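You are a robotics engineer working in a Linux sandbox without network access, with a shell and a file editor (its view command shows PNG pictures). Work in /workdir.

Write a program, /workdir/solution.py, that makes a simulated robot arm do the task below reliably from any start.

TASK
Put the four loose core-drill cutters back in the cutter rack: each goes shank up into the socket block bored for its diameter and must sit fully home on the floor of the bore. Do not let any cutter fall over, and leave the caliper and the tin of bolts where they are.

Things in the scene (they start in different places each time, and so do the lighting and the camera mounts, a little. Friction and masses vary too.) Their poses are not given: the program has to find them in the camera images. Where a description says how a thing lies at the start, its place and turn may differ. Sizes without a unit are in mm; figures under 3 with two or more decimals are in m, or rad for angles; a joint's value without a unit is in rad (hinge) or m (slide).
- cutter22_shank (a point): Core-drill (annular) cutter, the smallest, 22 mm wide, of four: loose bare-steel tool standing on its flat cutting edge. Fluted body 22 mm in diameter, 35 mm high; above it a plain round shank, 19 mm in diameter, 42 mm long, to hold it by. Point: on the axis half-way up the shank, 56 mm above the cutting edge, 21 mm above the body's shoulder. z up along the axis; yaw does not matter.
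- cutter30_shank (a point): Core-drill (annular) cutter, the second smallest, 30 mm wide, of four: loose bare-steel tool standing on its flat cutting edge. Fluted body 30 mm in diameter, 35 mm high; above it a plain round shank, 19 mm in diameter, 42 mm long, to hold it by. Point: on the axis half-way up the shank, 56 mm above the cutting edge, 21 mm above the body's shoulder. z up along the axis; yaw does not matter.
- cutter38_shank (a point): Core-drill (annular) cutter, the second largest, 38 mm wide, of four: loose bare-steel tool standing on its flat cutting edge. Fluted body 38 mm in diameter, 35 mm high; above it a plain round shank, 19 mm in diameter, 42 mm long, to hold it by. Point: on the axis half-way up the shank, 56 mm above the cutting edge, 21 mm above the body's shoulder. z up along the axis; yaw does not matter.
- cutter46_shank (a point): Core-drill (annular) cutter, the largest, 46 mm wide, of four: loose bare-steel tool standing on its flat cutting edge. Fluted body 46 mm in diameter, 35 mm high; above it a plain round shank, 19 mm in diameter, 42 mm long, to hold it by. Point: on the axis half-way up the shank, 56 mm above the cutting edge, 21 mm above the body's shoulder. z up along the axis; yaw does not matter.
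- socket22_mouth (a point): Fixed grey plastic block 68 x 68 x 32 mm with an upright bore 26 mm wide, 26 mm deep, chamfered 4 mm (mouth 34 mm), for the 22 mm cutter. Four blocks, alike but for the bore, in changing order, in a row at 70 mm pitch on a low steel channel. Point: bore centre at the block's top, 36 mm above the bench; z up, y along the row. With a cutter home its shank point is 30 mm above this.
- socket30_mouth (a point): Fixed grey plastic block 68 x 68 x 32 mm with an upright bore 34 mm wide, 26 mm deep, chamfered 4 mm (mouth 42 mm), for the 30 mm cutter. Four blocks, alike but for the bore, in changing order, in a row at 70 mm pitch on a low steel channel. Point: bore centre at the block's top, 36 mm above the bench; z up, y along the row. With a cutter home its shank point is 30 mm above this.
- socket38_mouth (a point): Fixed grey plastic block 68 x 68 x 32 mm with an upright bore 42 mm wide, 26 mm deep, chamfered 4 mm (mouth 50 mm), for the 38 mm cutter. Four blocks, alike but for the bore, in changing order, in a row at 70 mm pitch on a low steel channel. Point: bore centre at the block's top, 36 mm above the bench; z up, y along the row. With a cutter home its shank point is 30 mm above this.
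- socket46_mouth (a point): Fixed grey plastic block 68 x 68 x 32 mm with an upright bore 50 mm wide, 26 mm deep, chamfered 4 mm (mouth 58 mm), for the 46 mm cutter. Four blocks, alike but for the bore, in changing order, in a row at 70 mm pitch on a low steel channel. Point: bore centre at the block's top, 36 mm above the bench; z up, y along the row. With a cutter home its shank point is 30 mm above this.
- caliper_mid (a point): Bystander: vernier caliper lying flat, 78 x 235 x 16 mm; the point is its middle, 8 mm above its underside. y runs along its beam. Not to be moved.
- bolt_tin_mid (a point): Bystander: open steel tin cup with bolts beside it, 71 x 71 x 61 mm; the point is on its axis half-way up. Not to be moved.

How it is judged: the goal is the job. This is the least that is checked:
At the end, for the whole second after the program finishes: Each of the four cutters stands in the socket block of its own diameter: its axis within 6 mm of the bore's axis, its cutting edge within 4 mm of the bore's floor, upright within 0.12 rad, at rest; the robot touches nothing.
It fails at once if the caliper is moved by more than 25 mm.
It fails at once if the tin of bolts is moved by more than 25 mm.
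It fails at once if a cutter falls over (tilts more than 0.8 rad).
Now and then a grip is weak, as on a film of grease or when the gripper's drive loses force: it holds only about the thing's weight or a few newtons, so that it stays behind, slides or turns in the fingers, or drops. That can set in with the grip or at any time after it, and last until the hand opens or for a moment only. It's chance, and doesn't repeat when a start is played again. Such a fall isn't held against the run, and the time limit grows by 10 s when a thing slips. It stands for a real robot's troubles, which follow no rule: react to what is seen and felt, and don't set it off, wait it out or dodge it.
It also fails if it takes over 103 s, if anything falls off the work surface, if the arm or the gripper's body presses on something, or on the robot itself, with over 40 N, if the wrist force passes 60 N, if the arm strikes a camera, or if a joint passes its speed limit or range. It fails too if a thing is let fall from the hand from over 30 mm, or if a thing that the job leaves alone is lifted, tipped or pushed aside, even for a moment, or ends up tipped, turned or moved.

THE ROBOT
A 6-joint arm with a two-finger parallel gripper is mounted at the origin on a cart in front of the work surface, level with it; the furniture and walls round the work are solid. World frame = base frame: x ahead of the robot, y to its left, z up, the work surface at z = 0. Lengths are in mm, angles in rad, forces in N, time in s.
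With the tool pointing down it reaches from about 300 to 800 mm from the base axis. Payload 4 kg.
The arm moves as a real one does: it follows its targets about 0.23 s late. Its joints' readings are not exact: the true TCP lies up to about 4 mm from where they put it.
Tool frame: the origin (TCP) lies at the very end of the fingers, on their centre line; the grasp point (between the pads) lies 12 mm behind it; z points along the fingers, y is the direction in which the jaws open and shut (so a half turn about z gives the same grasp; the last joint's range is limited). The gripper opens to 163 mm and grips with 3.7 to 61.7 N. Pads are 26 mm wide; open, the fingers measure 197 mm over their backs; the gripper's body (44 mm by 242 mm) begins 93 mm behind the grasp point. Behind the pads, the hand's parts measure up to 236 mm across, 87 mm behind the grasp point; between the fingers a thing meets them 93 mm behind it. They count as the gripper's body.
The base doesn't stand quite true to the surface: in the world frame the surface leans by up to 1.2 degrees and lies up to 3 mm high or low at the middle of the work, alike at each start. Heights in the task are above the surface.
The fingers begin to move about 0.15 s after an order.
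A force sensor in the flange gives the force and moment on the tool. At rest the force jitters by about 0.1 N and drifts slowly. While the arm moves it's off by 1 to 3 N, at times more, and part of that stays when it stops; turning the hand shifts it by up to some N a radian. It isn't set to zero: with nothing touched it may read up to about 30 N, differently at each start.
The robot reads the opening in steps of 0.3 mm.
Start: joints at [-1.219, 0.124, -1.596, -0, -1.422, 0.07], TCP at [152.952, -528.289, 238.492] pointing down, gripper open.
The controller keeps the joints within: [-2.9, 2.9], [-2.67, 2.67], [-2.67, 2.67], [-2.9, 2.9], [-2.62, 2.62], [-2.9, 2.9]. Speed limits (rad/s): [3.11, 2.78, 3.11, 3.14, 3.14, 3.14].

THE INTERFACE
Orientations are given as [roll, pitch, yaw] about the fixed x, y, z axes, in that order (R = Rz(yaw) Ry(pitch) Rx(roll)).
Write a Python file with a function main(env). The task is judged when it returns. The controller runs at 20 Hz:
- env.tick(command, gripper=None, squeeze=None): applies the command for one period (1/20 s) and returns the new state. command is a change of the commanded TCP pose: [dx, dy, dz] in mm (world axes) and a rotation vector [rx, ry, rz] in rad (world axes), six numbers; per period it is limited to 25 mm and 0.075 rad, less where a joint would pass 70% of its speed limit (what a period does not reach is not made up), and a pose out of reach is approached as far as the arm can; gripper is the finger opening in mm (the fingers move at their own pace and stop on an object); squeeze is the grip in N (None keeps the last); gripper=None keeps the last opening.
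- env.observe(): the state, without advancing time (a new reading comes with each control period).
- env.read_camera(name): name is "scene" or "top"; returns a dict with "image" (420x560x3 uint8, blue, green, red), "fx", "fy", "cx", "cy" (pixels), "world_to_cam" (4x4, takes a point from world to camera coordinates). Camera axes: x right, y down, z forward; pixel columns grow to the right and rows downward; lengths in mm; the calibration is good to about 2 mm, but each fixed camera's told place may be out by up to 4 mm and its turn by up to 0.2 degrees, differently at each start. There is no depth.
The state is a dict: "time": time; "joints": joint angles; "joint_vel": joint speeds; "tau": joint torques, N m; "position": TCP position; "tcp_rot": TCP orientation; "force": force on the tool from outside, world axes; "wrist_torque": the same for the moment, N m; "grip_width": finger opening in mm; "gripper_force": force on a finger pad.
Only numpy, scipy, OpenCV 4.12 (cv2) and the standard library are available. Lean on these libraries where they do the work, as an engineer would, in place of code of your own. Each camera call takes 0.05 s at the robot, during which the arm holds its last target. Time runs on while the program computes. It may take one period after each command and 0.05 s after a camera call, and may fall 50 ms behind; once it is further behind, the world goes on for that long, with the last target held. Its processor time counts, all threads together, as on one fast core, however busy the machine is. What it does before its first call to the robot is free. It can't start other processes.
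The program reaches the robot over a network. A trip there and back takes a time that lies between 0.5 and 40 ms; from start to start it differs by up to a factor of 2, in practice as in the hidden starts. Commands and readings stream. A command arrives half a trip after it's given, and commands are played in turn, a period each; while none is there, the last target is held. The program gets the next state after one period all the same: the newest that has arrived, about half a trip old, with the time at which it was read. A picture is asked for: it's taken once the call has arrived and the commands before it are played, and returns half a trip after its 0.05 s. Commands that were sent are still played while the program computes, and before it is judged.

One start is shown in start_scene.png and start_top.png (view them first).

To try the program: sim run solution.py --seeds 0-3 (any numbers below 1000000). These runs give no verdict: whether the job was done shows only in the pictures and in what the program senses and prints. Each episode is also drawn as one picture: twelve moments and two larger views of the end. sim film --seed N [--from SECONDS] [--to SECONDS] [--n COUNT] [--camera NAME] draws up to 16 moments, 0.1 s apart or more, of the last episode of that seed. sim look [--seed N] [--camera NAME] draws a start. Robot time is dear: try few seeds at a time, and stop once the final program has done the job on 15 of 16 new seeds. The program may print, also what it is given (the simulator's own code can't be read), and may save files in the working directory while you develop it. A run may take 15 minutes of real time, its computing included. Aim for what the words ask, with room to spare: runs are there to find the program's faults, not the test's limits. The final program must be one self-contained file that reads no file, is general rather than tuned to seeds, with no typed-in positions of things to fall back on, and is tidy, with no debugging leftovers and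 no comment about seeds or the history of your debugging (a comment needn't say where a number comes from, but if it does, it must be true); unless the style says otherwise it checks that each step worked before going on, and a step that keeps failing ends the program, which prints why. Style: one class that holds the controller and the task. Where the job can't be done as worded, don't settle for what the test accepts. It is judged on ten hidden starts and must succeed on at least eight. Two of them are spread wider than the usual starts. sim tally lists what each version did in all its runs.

View /workdir/start_scene.png

View /workdir/start_top.png

```bash
cd /workdir; ls -la; sim --help; sim run --help; sim look --help; sim film --help; nproc; python3 -V
```

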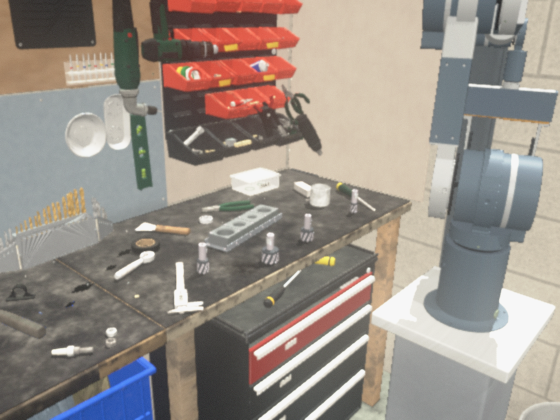

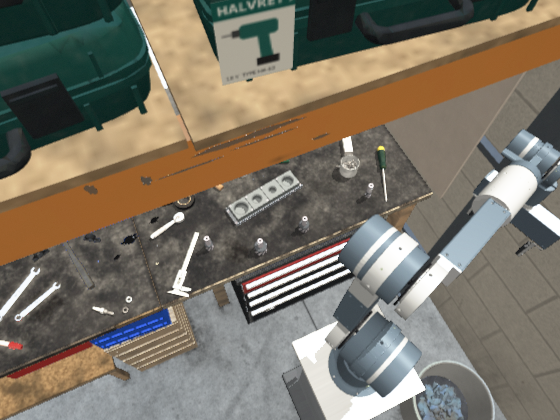

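```text
total 700
drwxr-xr-x  3 agent agent   4096 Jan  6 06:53 .
drwxr-xr-x 23 root  root    4096 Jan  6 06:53 ..
drwxr-xr-x  2 agent agent   4096 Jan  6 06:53 pics
-rw-r--r--  1 agent agent 343748 Jan  1  1970 start_scene.png
-rw-r--r--  1 agent agent 356602 Jan  1  1970 start_top.png
usage: sim [-h] {run,look,film,tally} ...

positional arguments:
  {run,look,film,tally}

options:
  -h, --help            show this help message and exit
usage: sim run [-h] [--seeds SEEDS] [--film] program

positional arguments:
  program

options:
  -h, --help     show this help message and exit
  --seeds SEEDS
  --film
usage: sim look [-h] [--seed SEED] [--camera CAMERA]

options:
  -h, --help       show this help message and exit
  --seed SEED
  --camera CAMERA
usage: sim film [-h] [--seed SEED] [--from START] [--to STOP] [--n N]
                [--camera CAMERA]

options:
  -h, --help       show this help message and exit
  --seed SEED
  --from START
  --to STOP
  --n N
  --camera CAMERA
4
Python 3.13.15
```

```bash
cd /workdir; mkdir -p data; cat > grab.py <<'E'
import numpy as np, pickle, time, os
def main(env):
    s=env.observe()
    d={'state':s}
    for n in ('scene','top'):
        d[n]=[env.read_camera(n) for _ in range(4)]
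    k=len(os.listdir('data'))
    pickle.dump(d,open('data/g%d_%d.pkl'%(k,int(time.time()*1000)%100000),'wb'))
    np.set_printoptions(precision=3,suppress=True)
    print(s)
    for n in ('scene','top'):
        c=d[n][0]; print(n,c['fx'],c['fy'],c['cx'],c['cy']); print(np.linalg.inv(c['world_to_cam']))
E
time sim run grab.py --seeds 0-1; ls data pics; sim look --seed 2; sim tally
```

```text
seed 0: ran (1.84 s)
  peaks (forces smoothed over 0.04 s; joint_speed as a share of its limit): {'wrist_N': 0.04, 'joint_speed': 0.0}
  printed:
    {'time': 0.0, 'joints': array([-1.219,  0.124, -1.597,  0.   , -1.422,  0.07 ]), 'joint_vel': array([ 0.   , -0.001, -0.001, -0.001, -0.002, -0.   ]), 'tau': array([  0.039, -36.59 ,  23.566,  -0.869,   0.015,   0.018]), 'position': array([ 152.792, -527.808,  237.675]), 'tcp_rot': array([ 3.142,  0.002, -1.289]), 'force': array([  3.435,   6.058, -10.112]), 'wrist_torque': array([ 0.204, -0.02 ,  0.058]), 'gripper_force': 0.0, 'grip_width': 163.27999999999997}
    scene 512.4916419770611 512.4916419770611 272.55225055230204 212.63733421360658
    [[  -0.778   -0.226    0.587 -322.97 ]
     [  -0.628    0.317   -0.711 1050.152]
     [  -0.026   -0.921   -0.388  648.959]
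     [   0.       0.       0.       1.   ]]
    top 432.1977488226519 432.1977488226519 281.2963824631167 204.10156550218068
    [[  -0.428   -0.798    0.425  -72.938]
     [  -0.904    0.38    -0.197  314.345]
     [  -0.005   -0.469   -0.883 1457.293]
     [   0.       0.       0.       1.   ]]
seed 1: ran (1.81 s)
  peaks (forces smoothed over 0.04 s; joint_speed as a share of its limit): {'wrist_N': 0.04, 'joint_speed': 0.0}
  printed:
    {'time': 0.0, 'joints': array([-1.219,  0.124, -1.597,  0.   , -1.422,  0.07 ]), 'joint_vel': array([-0.   ,  0.   , -0.001, -0.   ,  0.001,  0.001]), 'tau': array([  0.049, -36.649,  23.588,  -0.862,   0.065,   0.042]), 'position': array([ 152.792, -527.807,  237.673]), 'tcp_rot': array([ 3.142,  0.002, -1.289]), 'force': array([ 0.752, -6.163, -2.618]), 'wrist_torque': array([0.021, 0.002, 0.016]), 'gripper_force': 0.0, 'grip_width': 163.27999999999997}
    scene 512.4916419770611 512.4916419770611 272.55225055230204 212.63733421360658
    [[  -0.759   -0.251    0.601 -307.622]
     [  -0.651    0.3     -0.697 1067.893]
     [  -0.006   -0.92    -0.391  653.633]
     [   0.       0.       0.       1.   ]]
    top 432.1977488226519 432.1977488226519 281.2963824631167 204.10156550218068
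    [[  -0.475   -0.78     0.408  -70.715]
     [  -0.88     0.43    -0.202  302.938]
     [  -0.018   -0.455   -0.89  1454.23 ]
     [   0.       0.       0.       1.   ]]
2 run
data:
g0_21731.pkl
g1_21735.pkl

pics:
picture: /workdir/pics/look_1.png
version 1, grab.py: 2 runs, on seeds 0-1; peak wrist force 0 N, highest fall 0 mm, largest shift of a thing to be left alone 0 mm
The program as it stands hasn't run.

real	0m7.836s
user	0m0.027s
sys	0m0.004s
```

View /workdir/pics/look_1.png

```bash
cd /workdir; cat > v.py <<'E'
import pickle,glob,cv2,numpy as np
fs=sorted(glob.glob('data/g*'))
for i,f in enumerate(fs):
    d=pickle.load(open(f,'rb'))
    a=np.array([c['image'] for c in d['scene']],float); b=np.array([c['image'] for c in d['top']],float)
    print(a.std(0).mean(), b.std(0).mean(), [np.abs(c['world_to_cam']-d['top'][0]['world_to_cam']).max() for c in d['top']])
    A=cv2.resize(d['scene'][0]['image'][160:330,140:420],None,fx=5,fy=5,interpolation=cv2.INTER_CUBIC)
    B=cv2.resize(d['top'][0]['image'][130:310,140:420],None,fx=5,fy=5,interpolation=cv2.INTER_CUBIC)
    cv2.imwrite(f'z{i}s.png',A);cv2.imwrite(f'z{i}t.png',B)
E
python3 v.py
```

View /workdir/z0s.png

View /workdir/z0t.png

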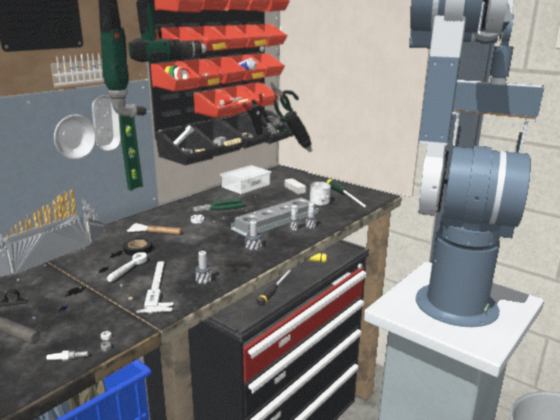

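```text
0.9375224698045264 0.5647057243522081 [np.float64(0.0), np.float64(0.0), np.float64(0.0), np.float64(0.0)]
0.9758825788591229 0.5520410491574093 [np.float64(0.0), np.float64(0.0), np.float64(0.0), np.float64(0.0)]
```

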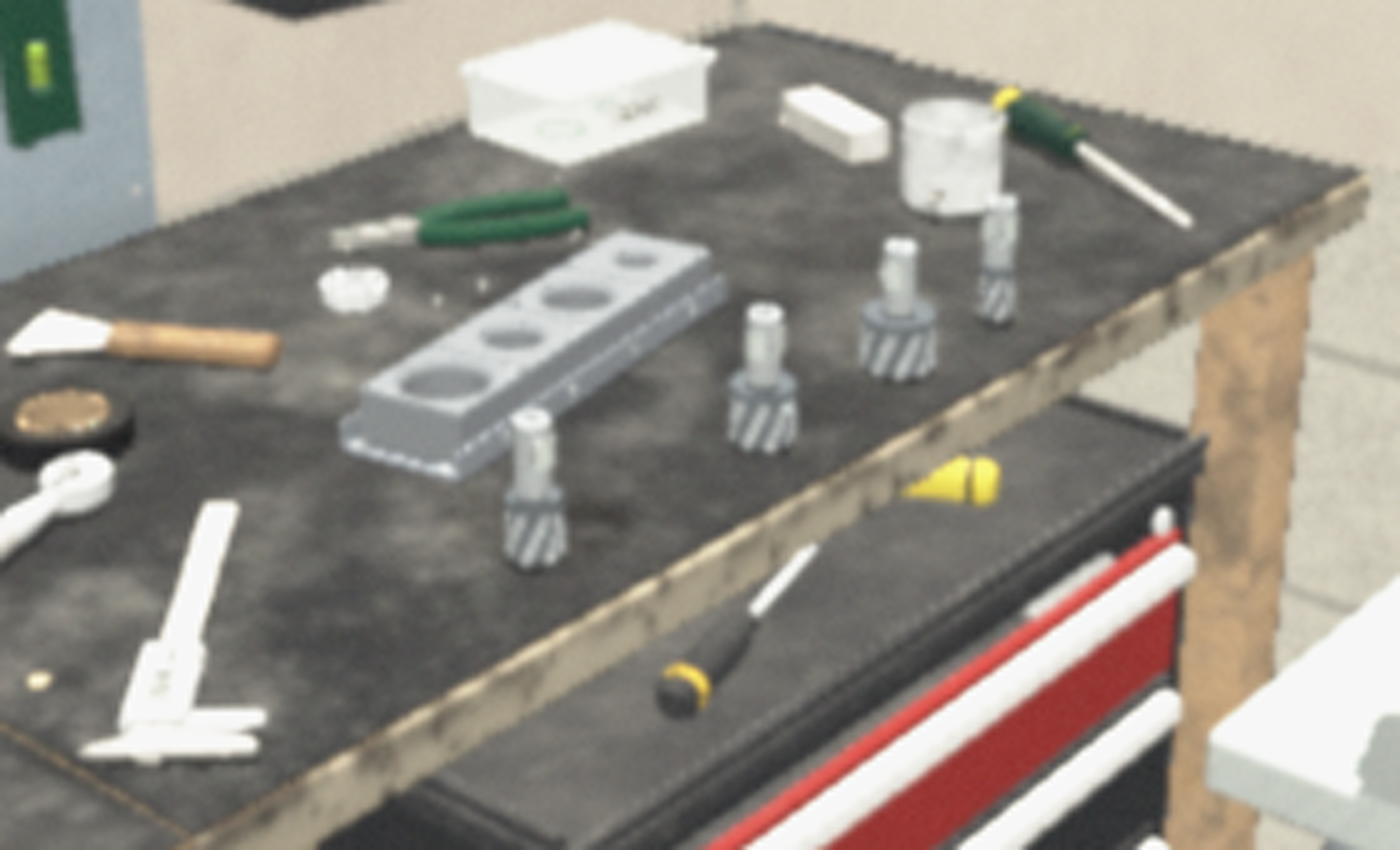

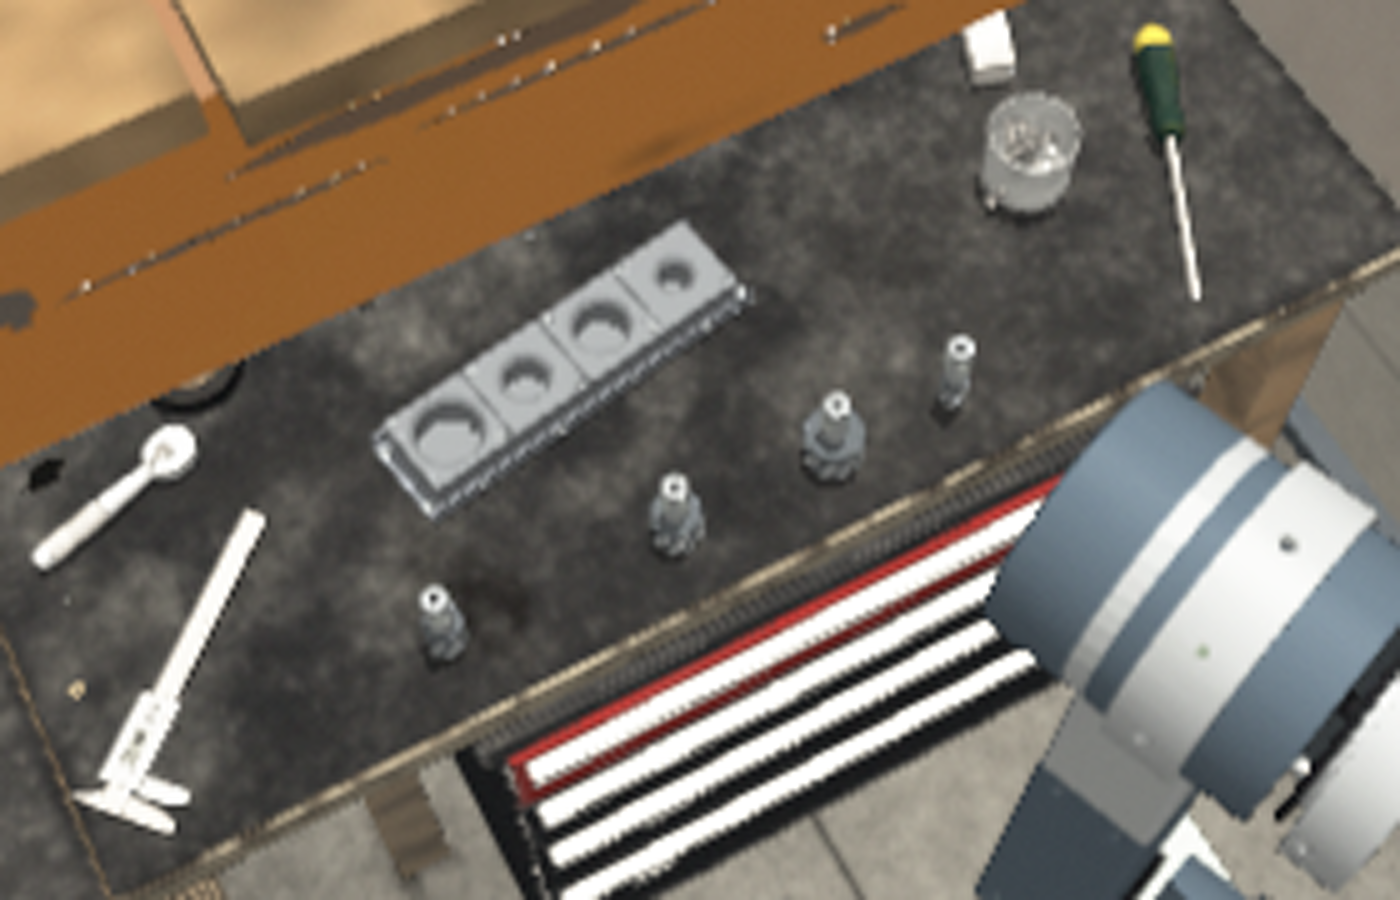

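```bash
cd /workdir; rm data/*; cat > grab.py <<'E'
import numpy as np, pickle, time, os
def main(env):
    s=env.observe()
    d={'state':s}
    for n in ('scene','top'):
        d[n]=[env.read_camera(n) for _ in range(2)]
    k='%d'%abs(s['force'][0]*1e5)
    pickle.dump(d,open('data/g%s.pkl'%k,'wb'))
    print('file',k)
E
sim run grab.py --seeds 0-23 > grab.log; python3 - <<'E'
import re,os
t=open('/workdir/grab.log').read()
for s,k in re.findall(r'seed (\d+):.*?file (\d+)',t,re.S):
    os.rename(f'/workdir/data/g{k}.pkl',f'/workdir/data/s{int(s):03d}.pkl')
E
ls data; head -8 grab.log
cat > v.py <<'E'
import pickle,glob,cv2,numpy as np
fs=sorted(glob.glob('data/s*'))
def ortho(c,z,res=2):
    xs=np.arange(850,250,-res);ys=np.arange(550,-550,-res)
    X,Y=np.meshgrid(xs,ys,indexing='ij');P=np.stack([X,Y,X*0+z,X*0+1],-1)@c['world_to_cam'].T
    u=c['fx']*P[...,0]/P[...,2]+c['cx'];v=c['fy']*P[...,1]/P[...,2]+c['cy']
    o=cv2.remap(c['image'],u.astype('f'),v.astype('f'),cv2.INTER_CUBIC)
    for x in range(300,850,100): cv2.line(o,(0,(850-x)//res),(8,(850-x)//res),(0,255,255))
    for y in range(-500,550,100): cv2.line(o,((550-y)//res,0),((550-y)//res,8 if y else 20),(0,255,255))
    return o
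T=[];S=[]
for i,f in enumerate(fs):
    d=pickle.load(open(f,'rb'))
    o=ortho(d['top'][0],0);cv2.putText(o,str(i),(10,30),0,.8,(0,255,0),2);T.append(o)
    o=cv2.resize(d['scene'][0]['image'][160:330,130:420],None,fx=2,fy=2,interpolation=cv2.INTER_CUBIC);cv2.putText(o,str(i),(10,30),0,.8,(0,255,0),2);S.append(o)
for k in range(2):
    cv2.imwrite(f'mt{k}.png',np.vstack([np.hstack(T[k*12+r*3:k*12+r*3+3]) for r in range(4)]))
    cv2.imwrite(f'ms{k}.png',np.vstack([np.hstack(S[k*12+r*3:k*12+r*3+3]) for r in range(4)]))
E
python3 v.py
```

View /workdir/mt0.png

View /workdir/ms0.png

View /workdir/mt1.png

View /workdir/ms1.png

```text
s000.pkl
s001.pkl
s002.pkl
s003.pkl
s004.pkl
s005.pkl
s006.pkl
s007.pkl
s008.pkl
s009.pkl
s010.pkl
s011.pkl
s012.pkl
s013.pkl
s014.pkl
s015.pkl
s016.pkl
s017.pkl
s018.pkl
s019.pkl
s020.pkl
s021.pkl
s022.pkl
s023.pkl
seed 0: ran (1.57 s)
  peaks (forces smoothed over 0.04 s; joint_speed as a share of its limit): {'wrist_N': 0.04, 'joint_speed': 0.0}
  printed:
    file 343472
seed 1: ran (1.56 s)
  peaks (forces smoothed over 0.04 s; joint_speed as a share of its limit): {'wrist_N': 0.04, 'joint_speed': 0.0}
  printed:
    file 75177
```

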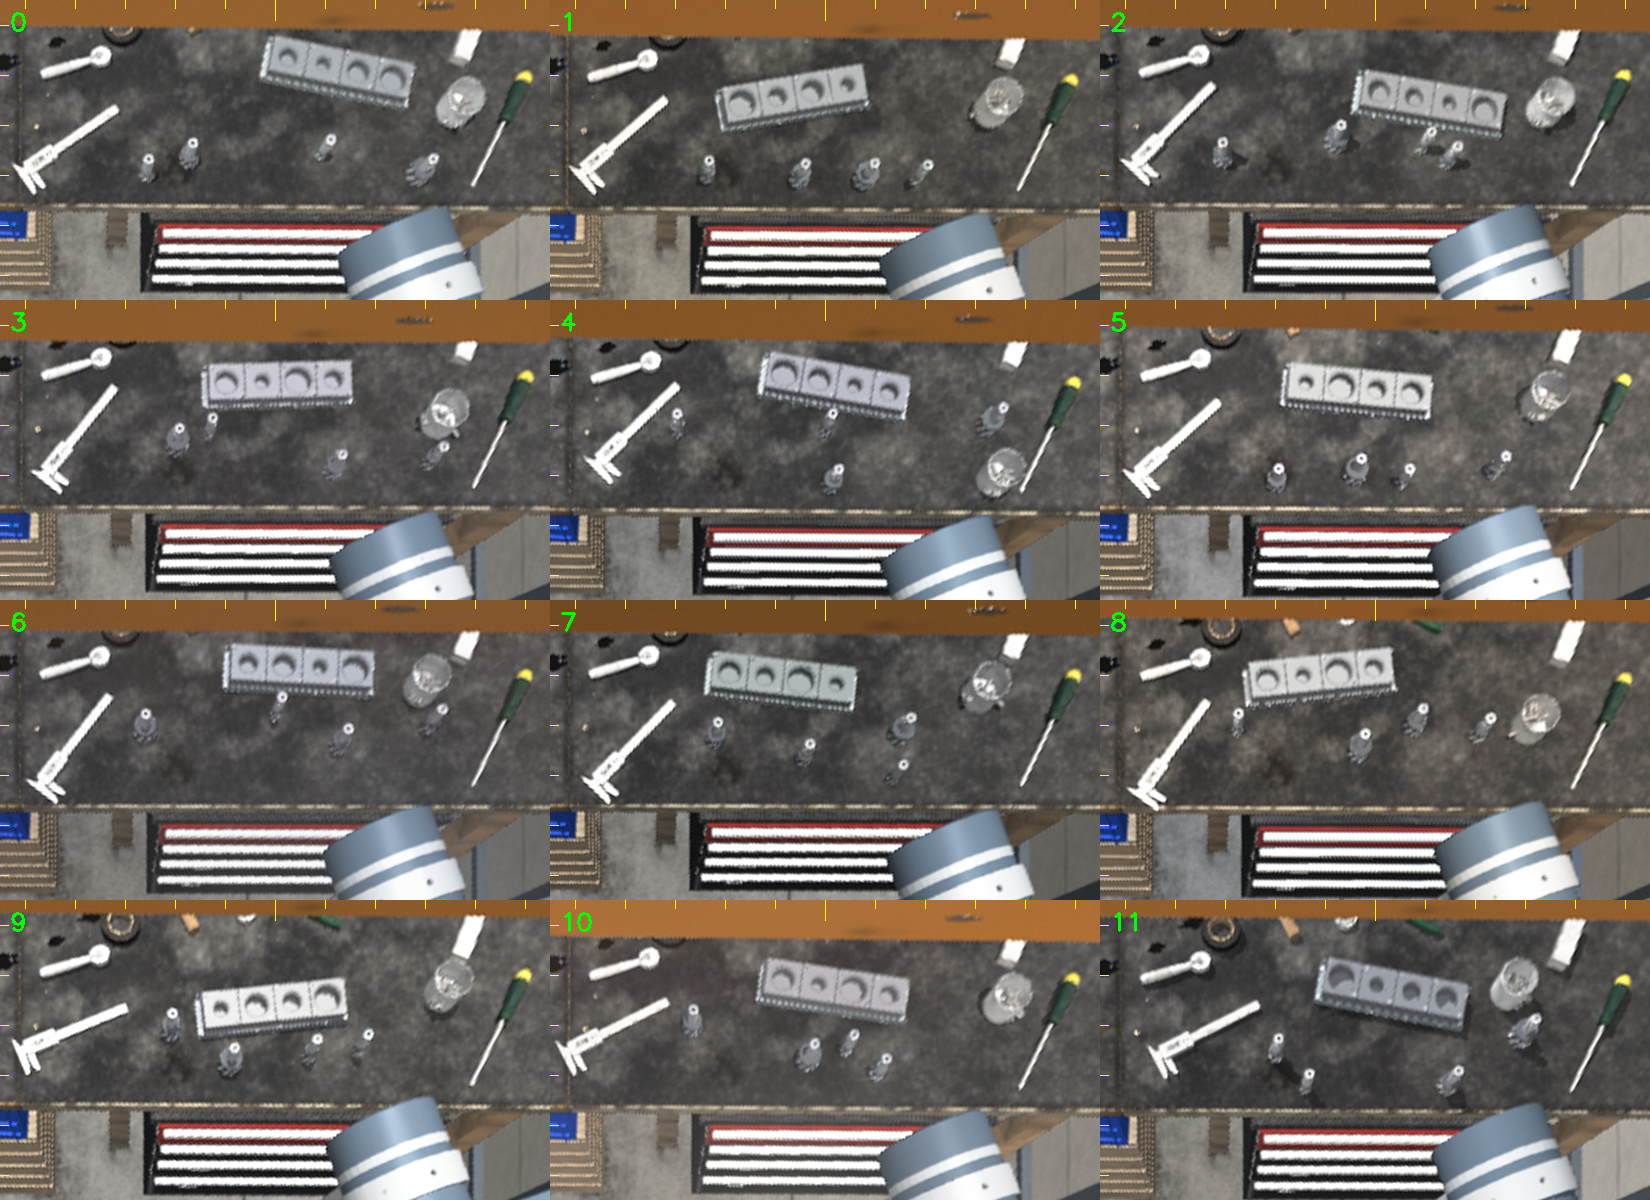

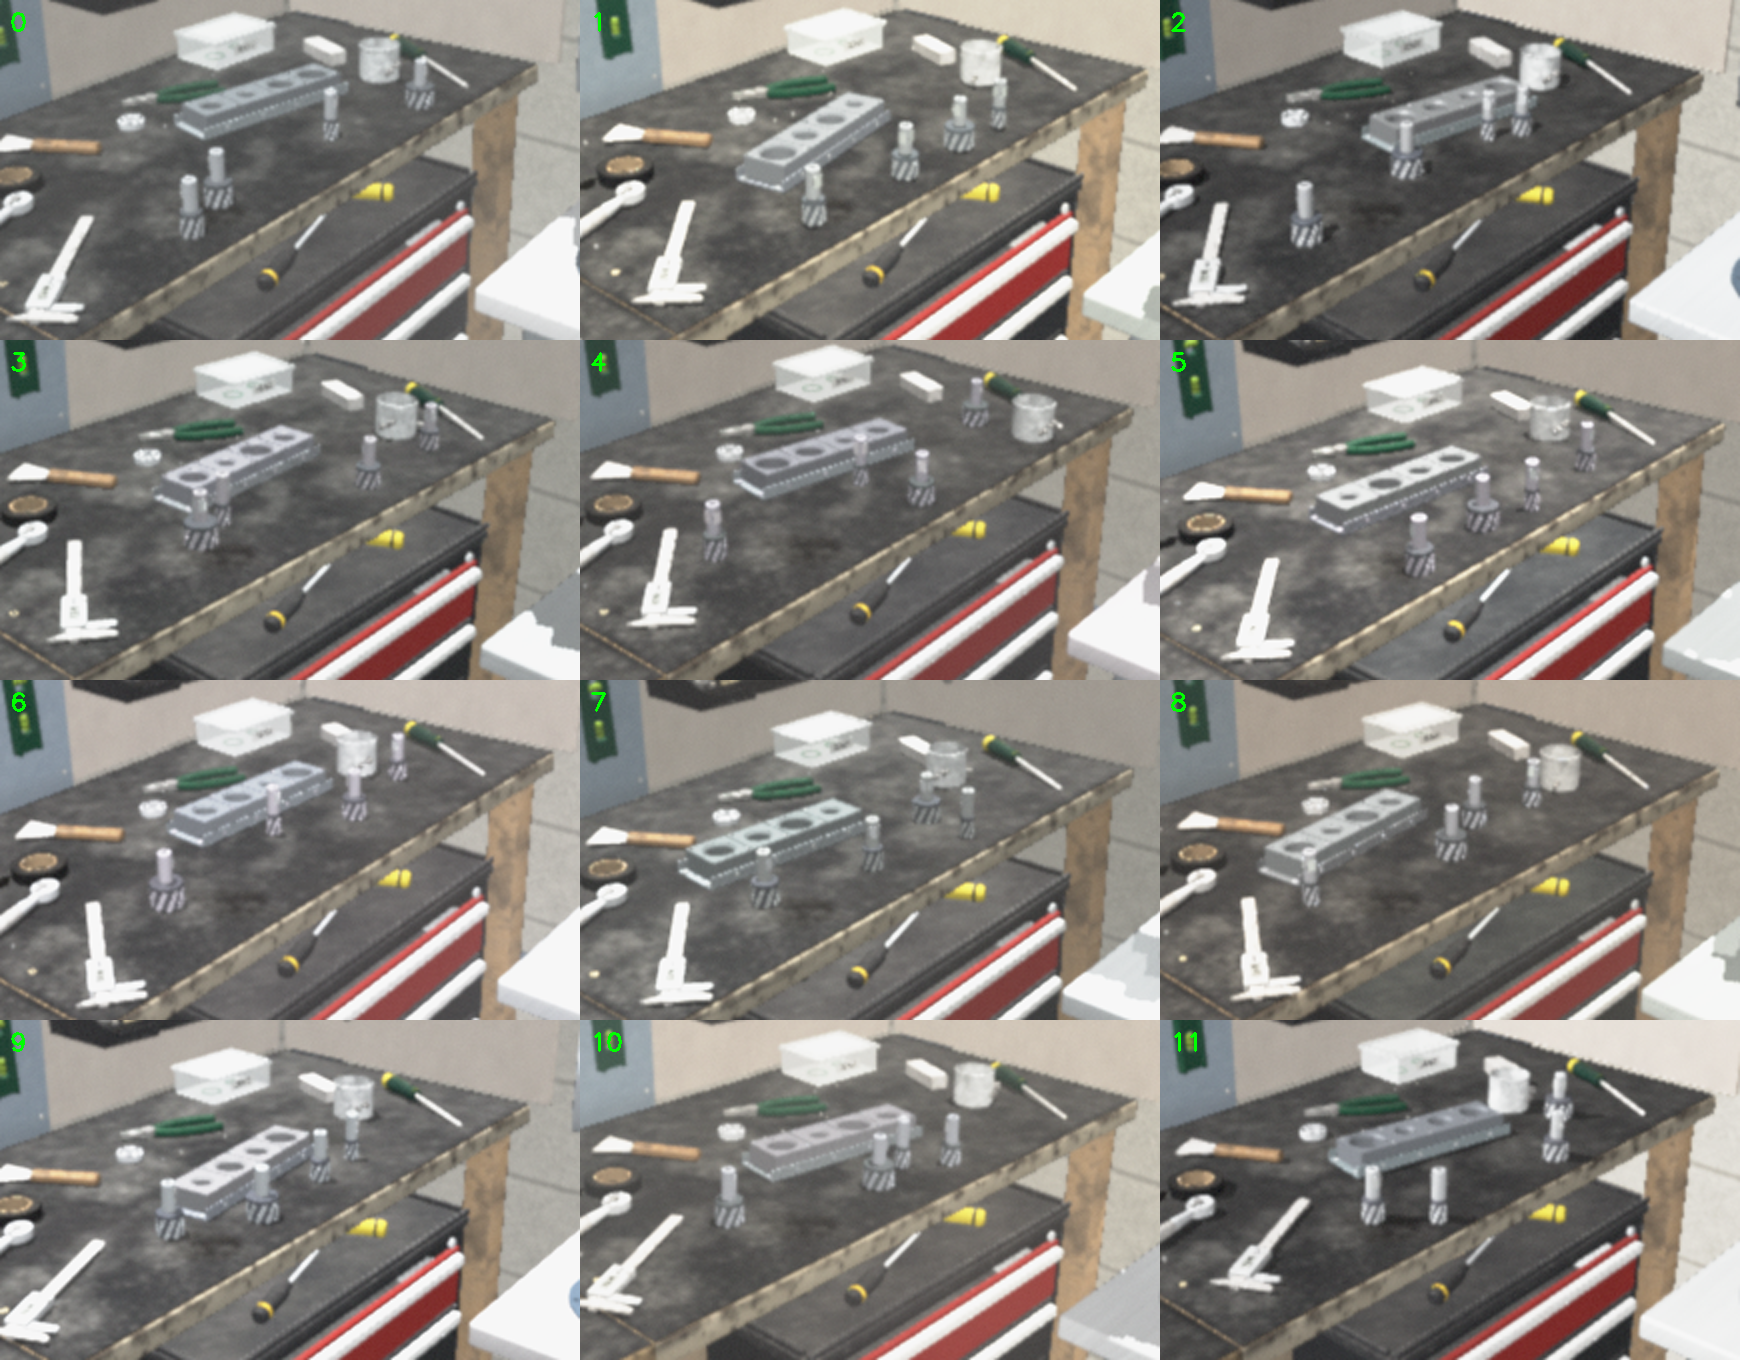

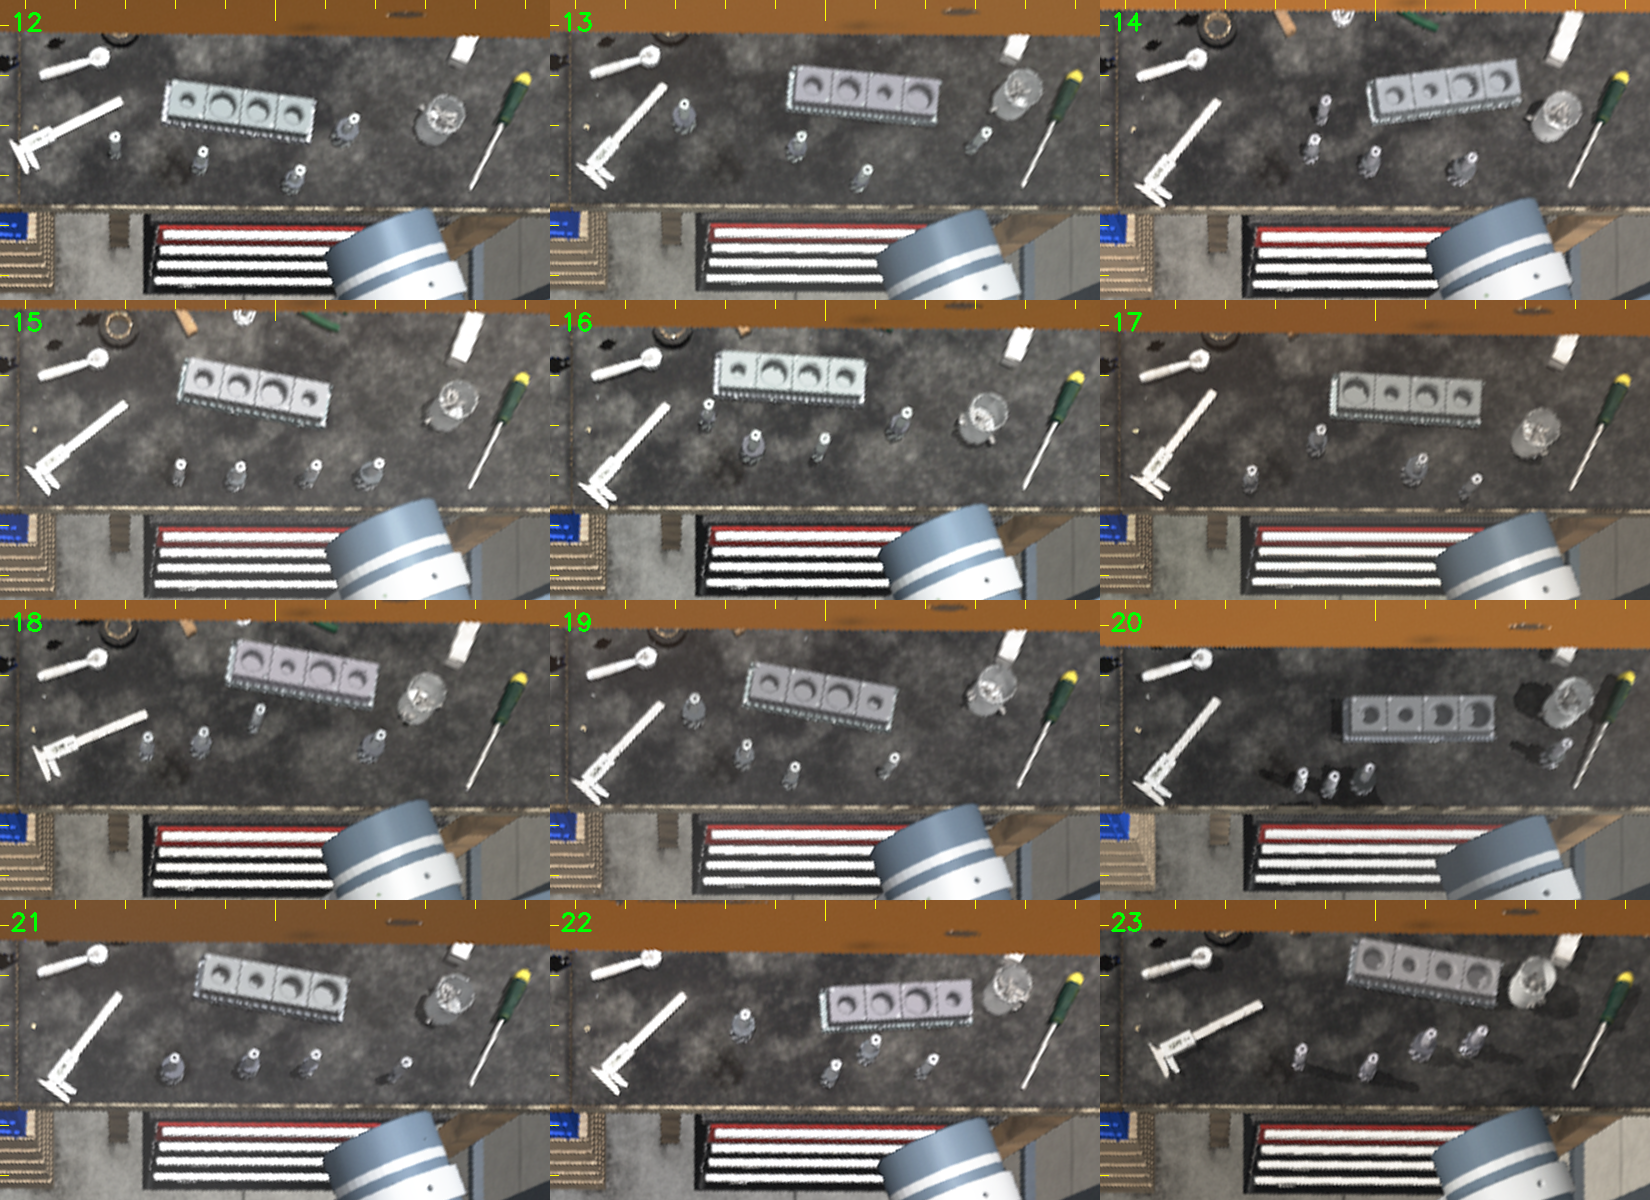

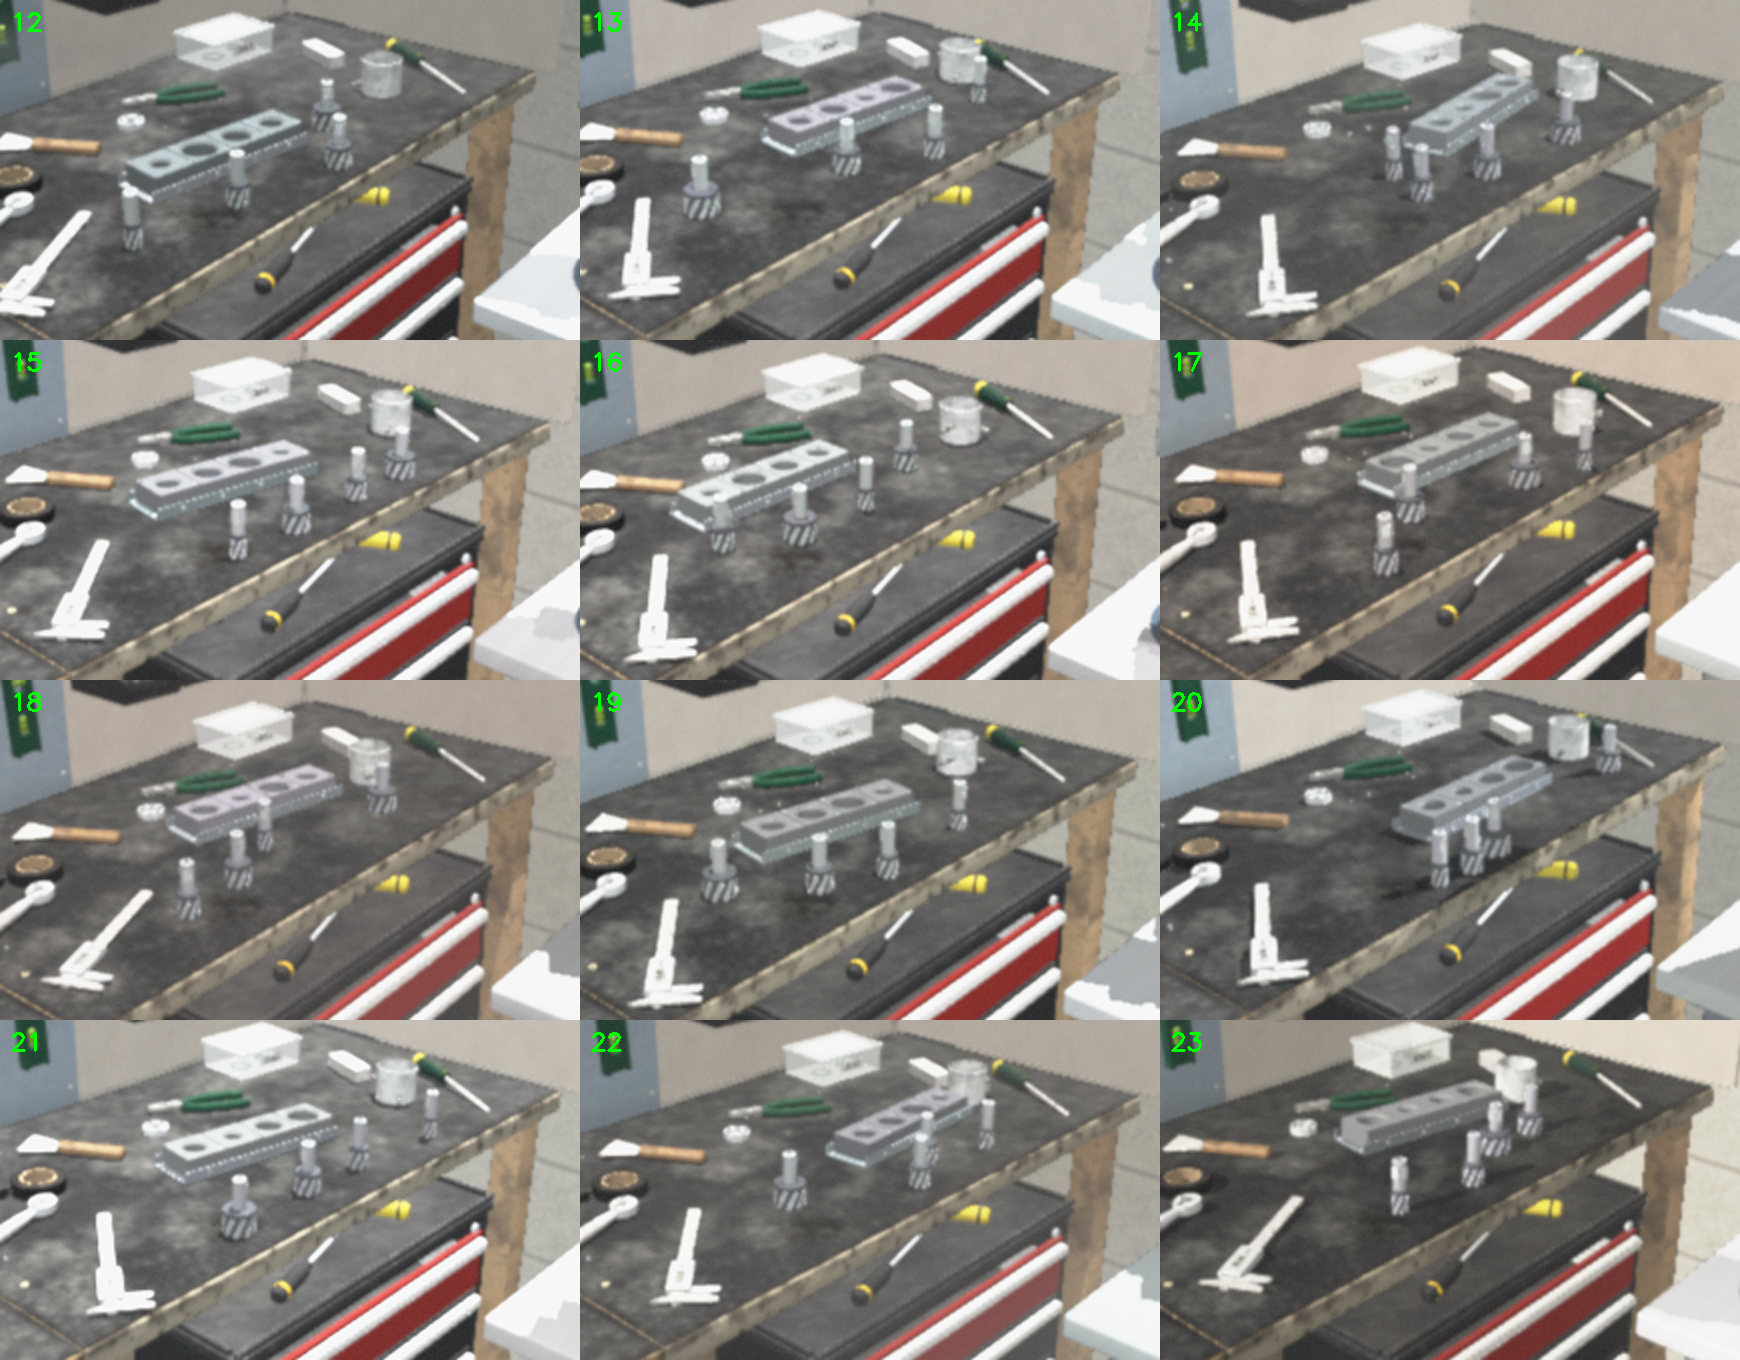

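```bash
cd /workdir; cat > shelf.py <<'E'
import pickle,glob,cv2,numpy as np
fs=sorted(glob.glob('data/s*'))
A=[];b=[]
for f in fs:
    d=pickle.load(open(f,'rb'));c=d['top'][0]
    xs=np.arange(950,600,-1.);P=np.stack([xs,xs*0+100,xs*0,xs*0+1],-1)@c['world_to_cam'].T
    u=c['fx']*P[...,0]/P[...,2]+c['cx'];v=c['fy']*P[...,1]/P[...,2]+c['cy']
    o=cv2.remap(c['image'],u.astype('f')[None],v.astype('f')[None],1)[0].astype(int)
    m=(o[:,2]-o[:,0]>45); k=0
    while m[k:k+25].any():k+=1
    C=np.linalg.inv(c['world_to_cam'])[:3,3]; x0=xs[k]
    s=(C[0]-x0)/C[2]; A.append([1,-s]);b.append(x0); print(C.round(),x0)
print(np.linalg.lstsq(np.array(A),np.array(b),rcond=None))
E
python3 shelf.py
cat > z.py <<'E'
import pickle,sys,cv2,numpy as np
R=[]
for s in sys.argv[1:]:
    d=pickle.load(open(f'data/s{int(s):03d}.pkl','rb'))
    A=cv2.resize(d['scene'][0]['image'][180:290,180:380],None,fx=5,fy=5,interpolation=cv2.INTER_NEAREST)
    B=cv2.resize(d['top'][0]['image'][155:265,190:390],None,fx=5,fy=5,interpolation=cv2.INTER_NEAREST)
    R.append(np.hstack([A,B]))
cv2.imwrite('z.png',np.vstack(R))
E
python3 z.py 3 20 23
```

View /workdir/z.png

```text
[ -73.  314. 1457.] 794.0
[ -71.  303. 1454.] 774.0
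[ -86.  296. 1481.] 792.0
[ -71.  296. 1476.] 950.0
[ -69.  301. 1452.] 769.0
[ -95.  302. 1481.] 793.0
[ -86.  282. 1480.] 789.0
[ -69.  313. 1451.] 784.0
[ -96.  309. 1471.] 811.0
[ -99.  296. 1477.] 820.0
[ -82.  299. 1484.] 773.0
[ -93.  301. 1452.] 813.0
[ -89.  294. 1484.] 782.0
[ -71.  287. 1459.] 784.0
[ -95.  296. 1451.] 828.0
[ -93.  287. 1450.] 828.0
[ -96.  297. 1482.] 795.0
[ -73.  309. 1449.] 784.0
[-101.  290. 1478.] 810.0
[ -91.  291. 1480.] 792.0
[ -65.  308. 1476.] 950.0
[ -72.  291. 1486.] 950.0
[ -68.  295. 1486.] 933.0
[ -88.  304. 1481.] 786.0
(array([-161.31542892, 1597.71580383]), array([3681.70801421]), np.int32(2), array([5.75023783, 0.14903724]))
```

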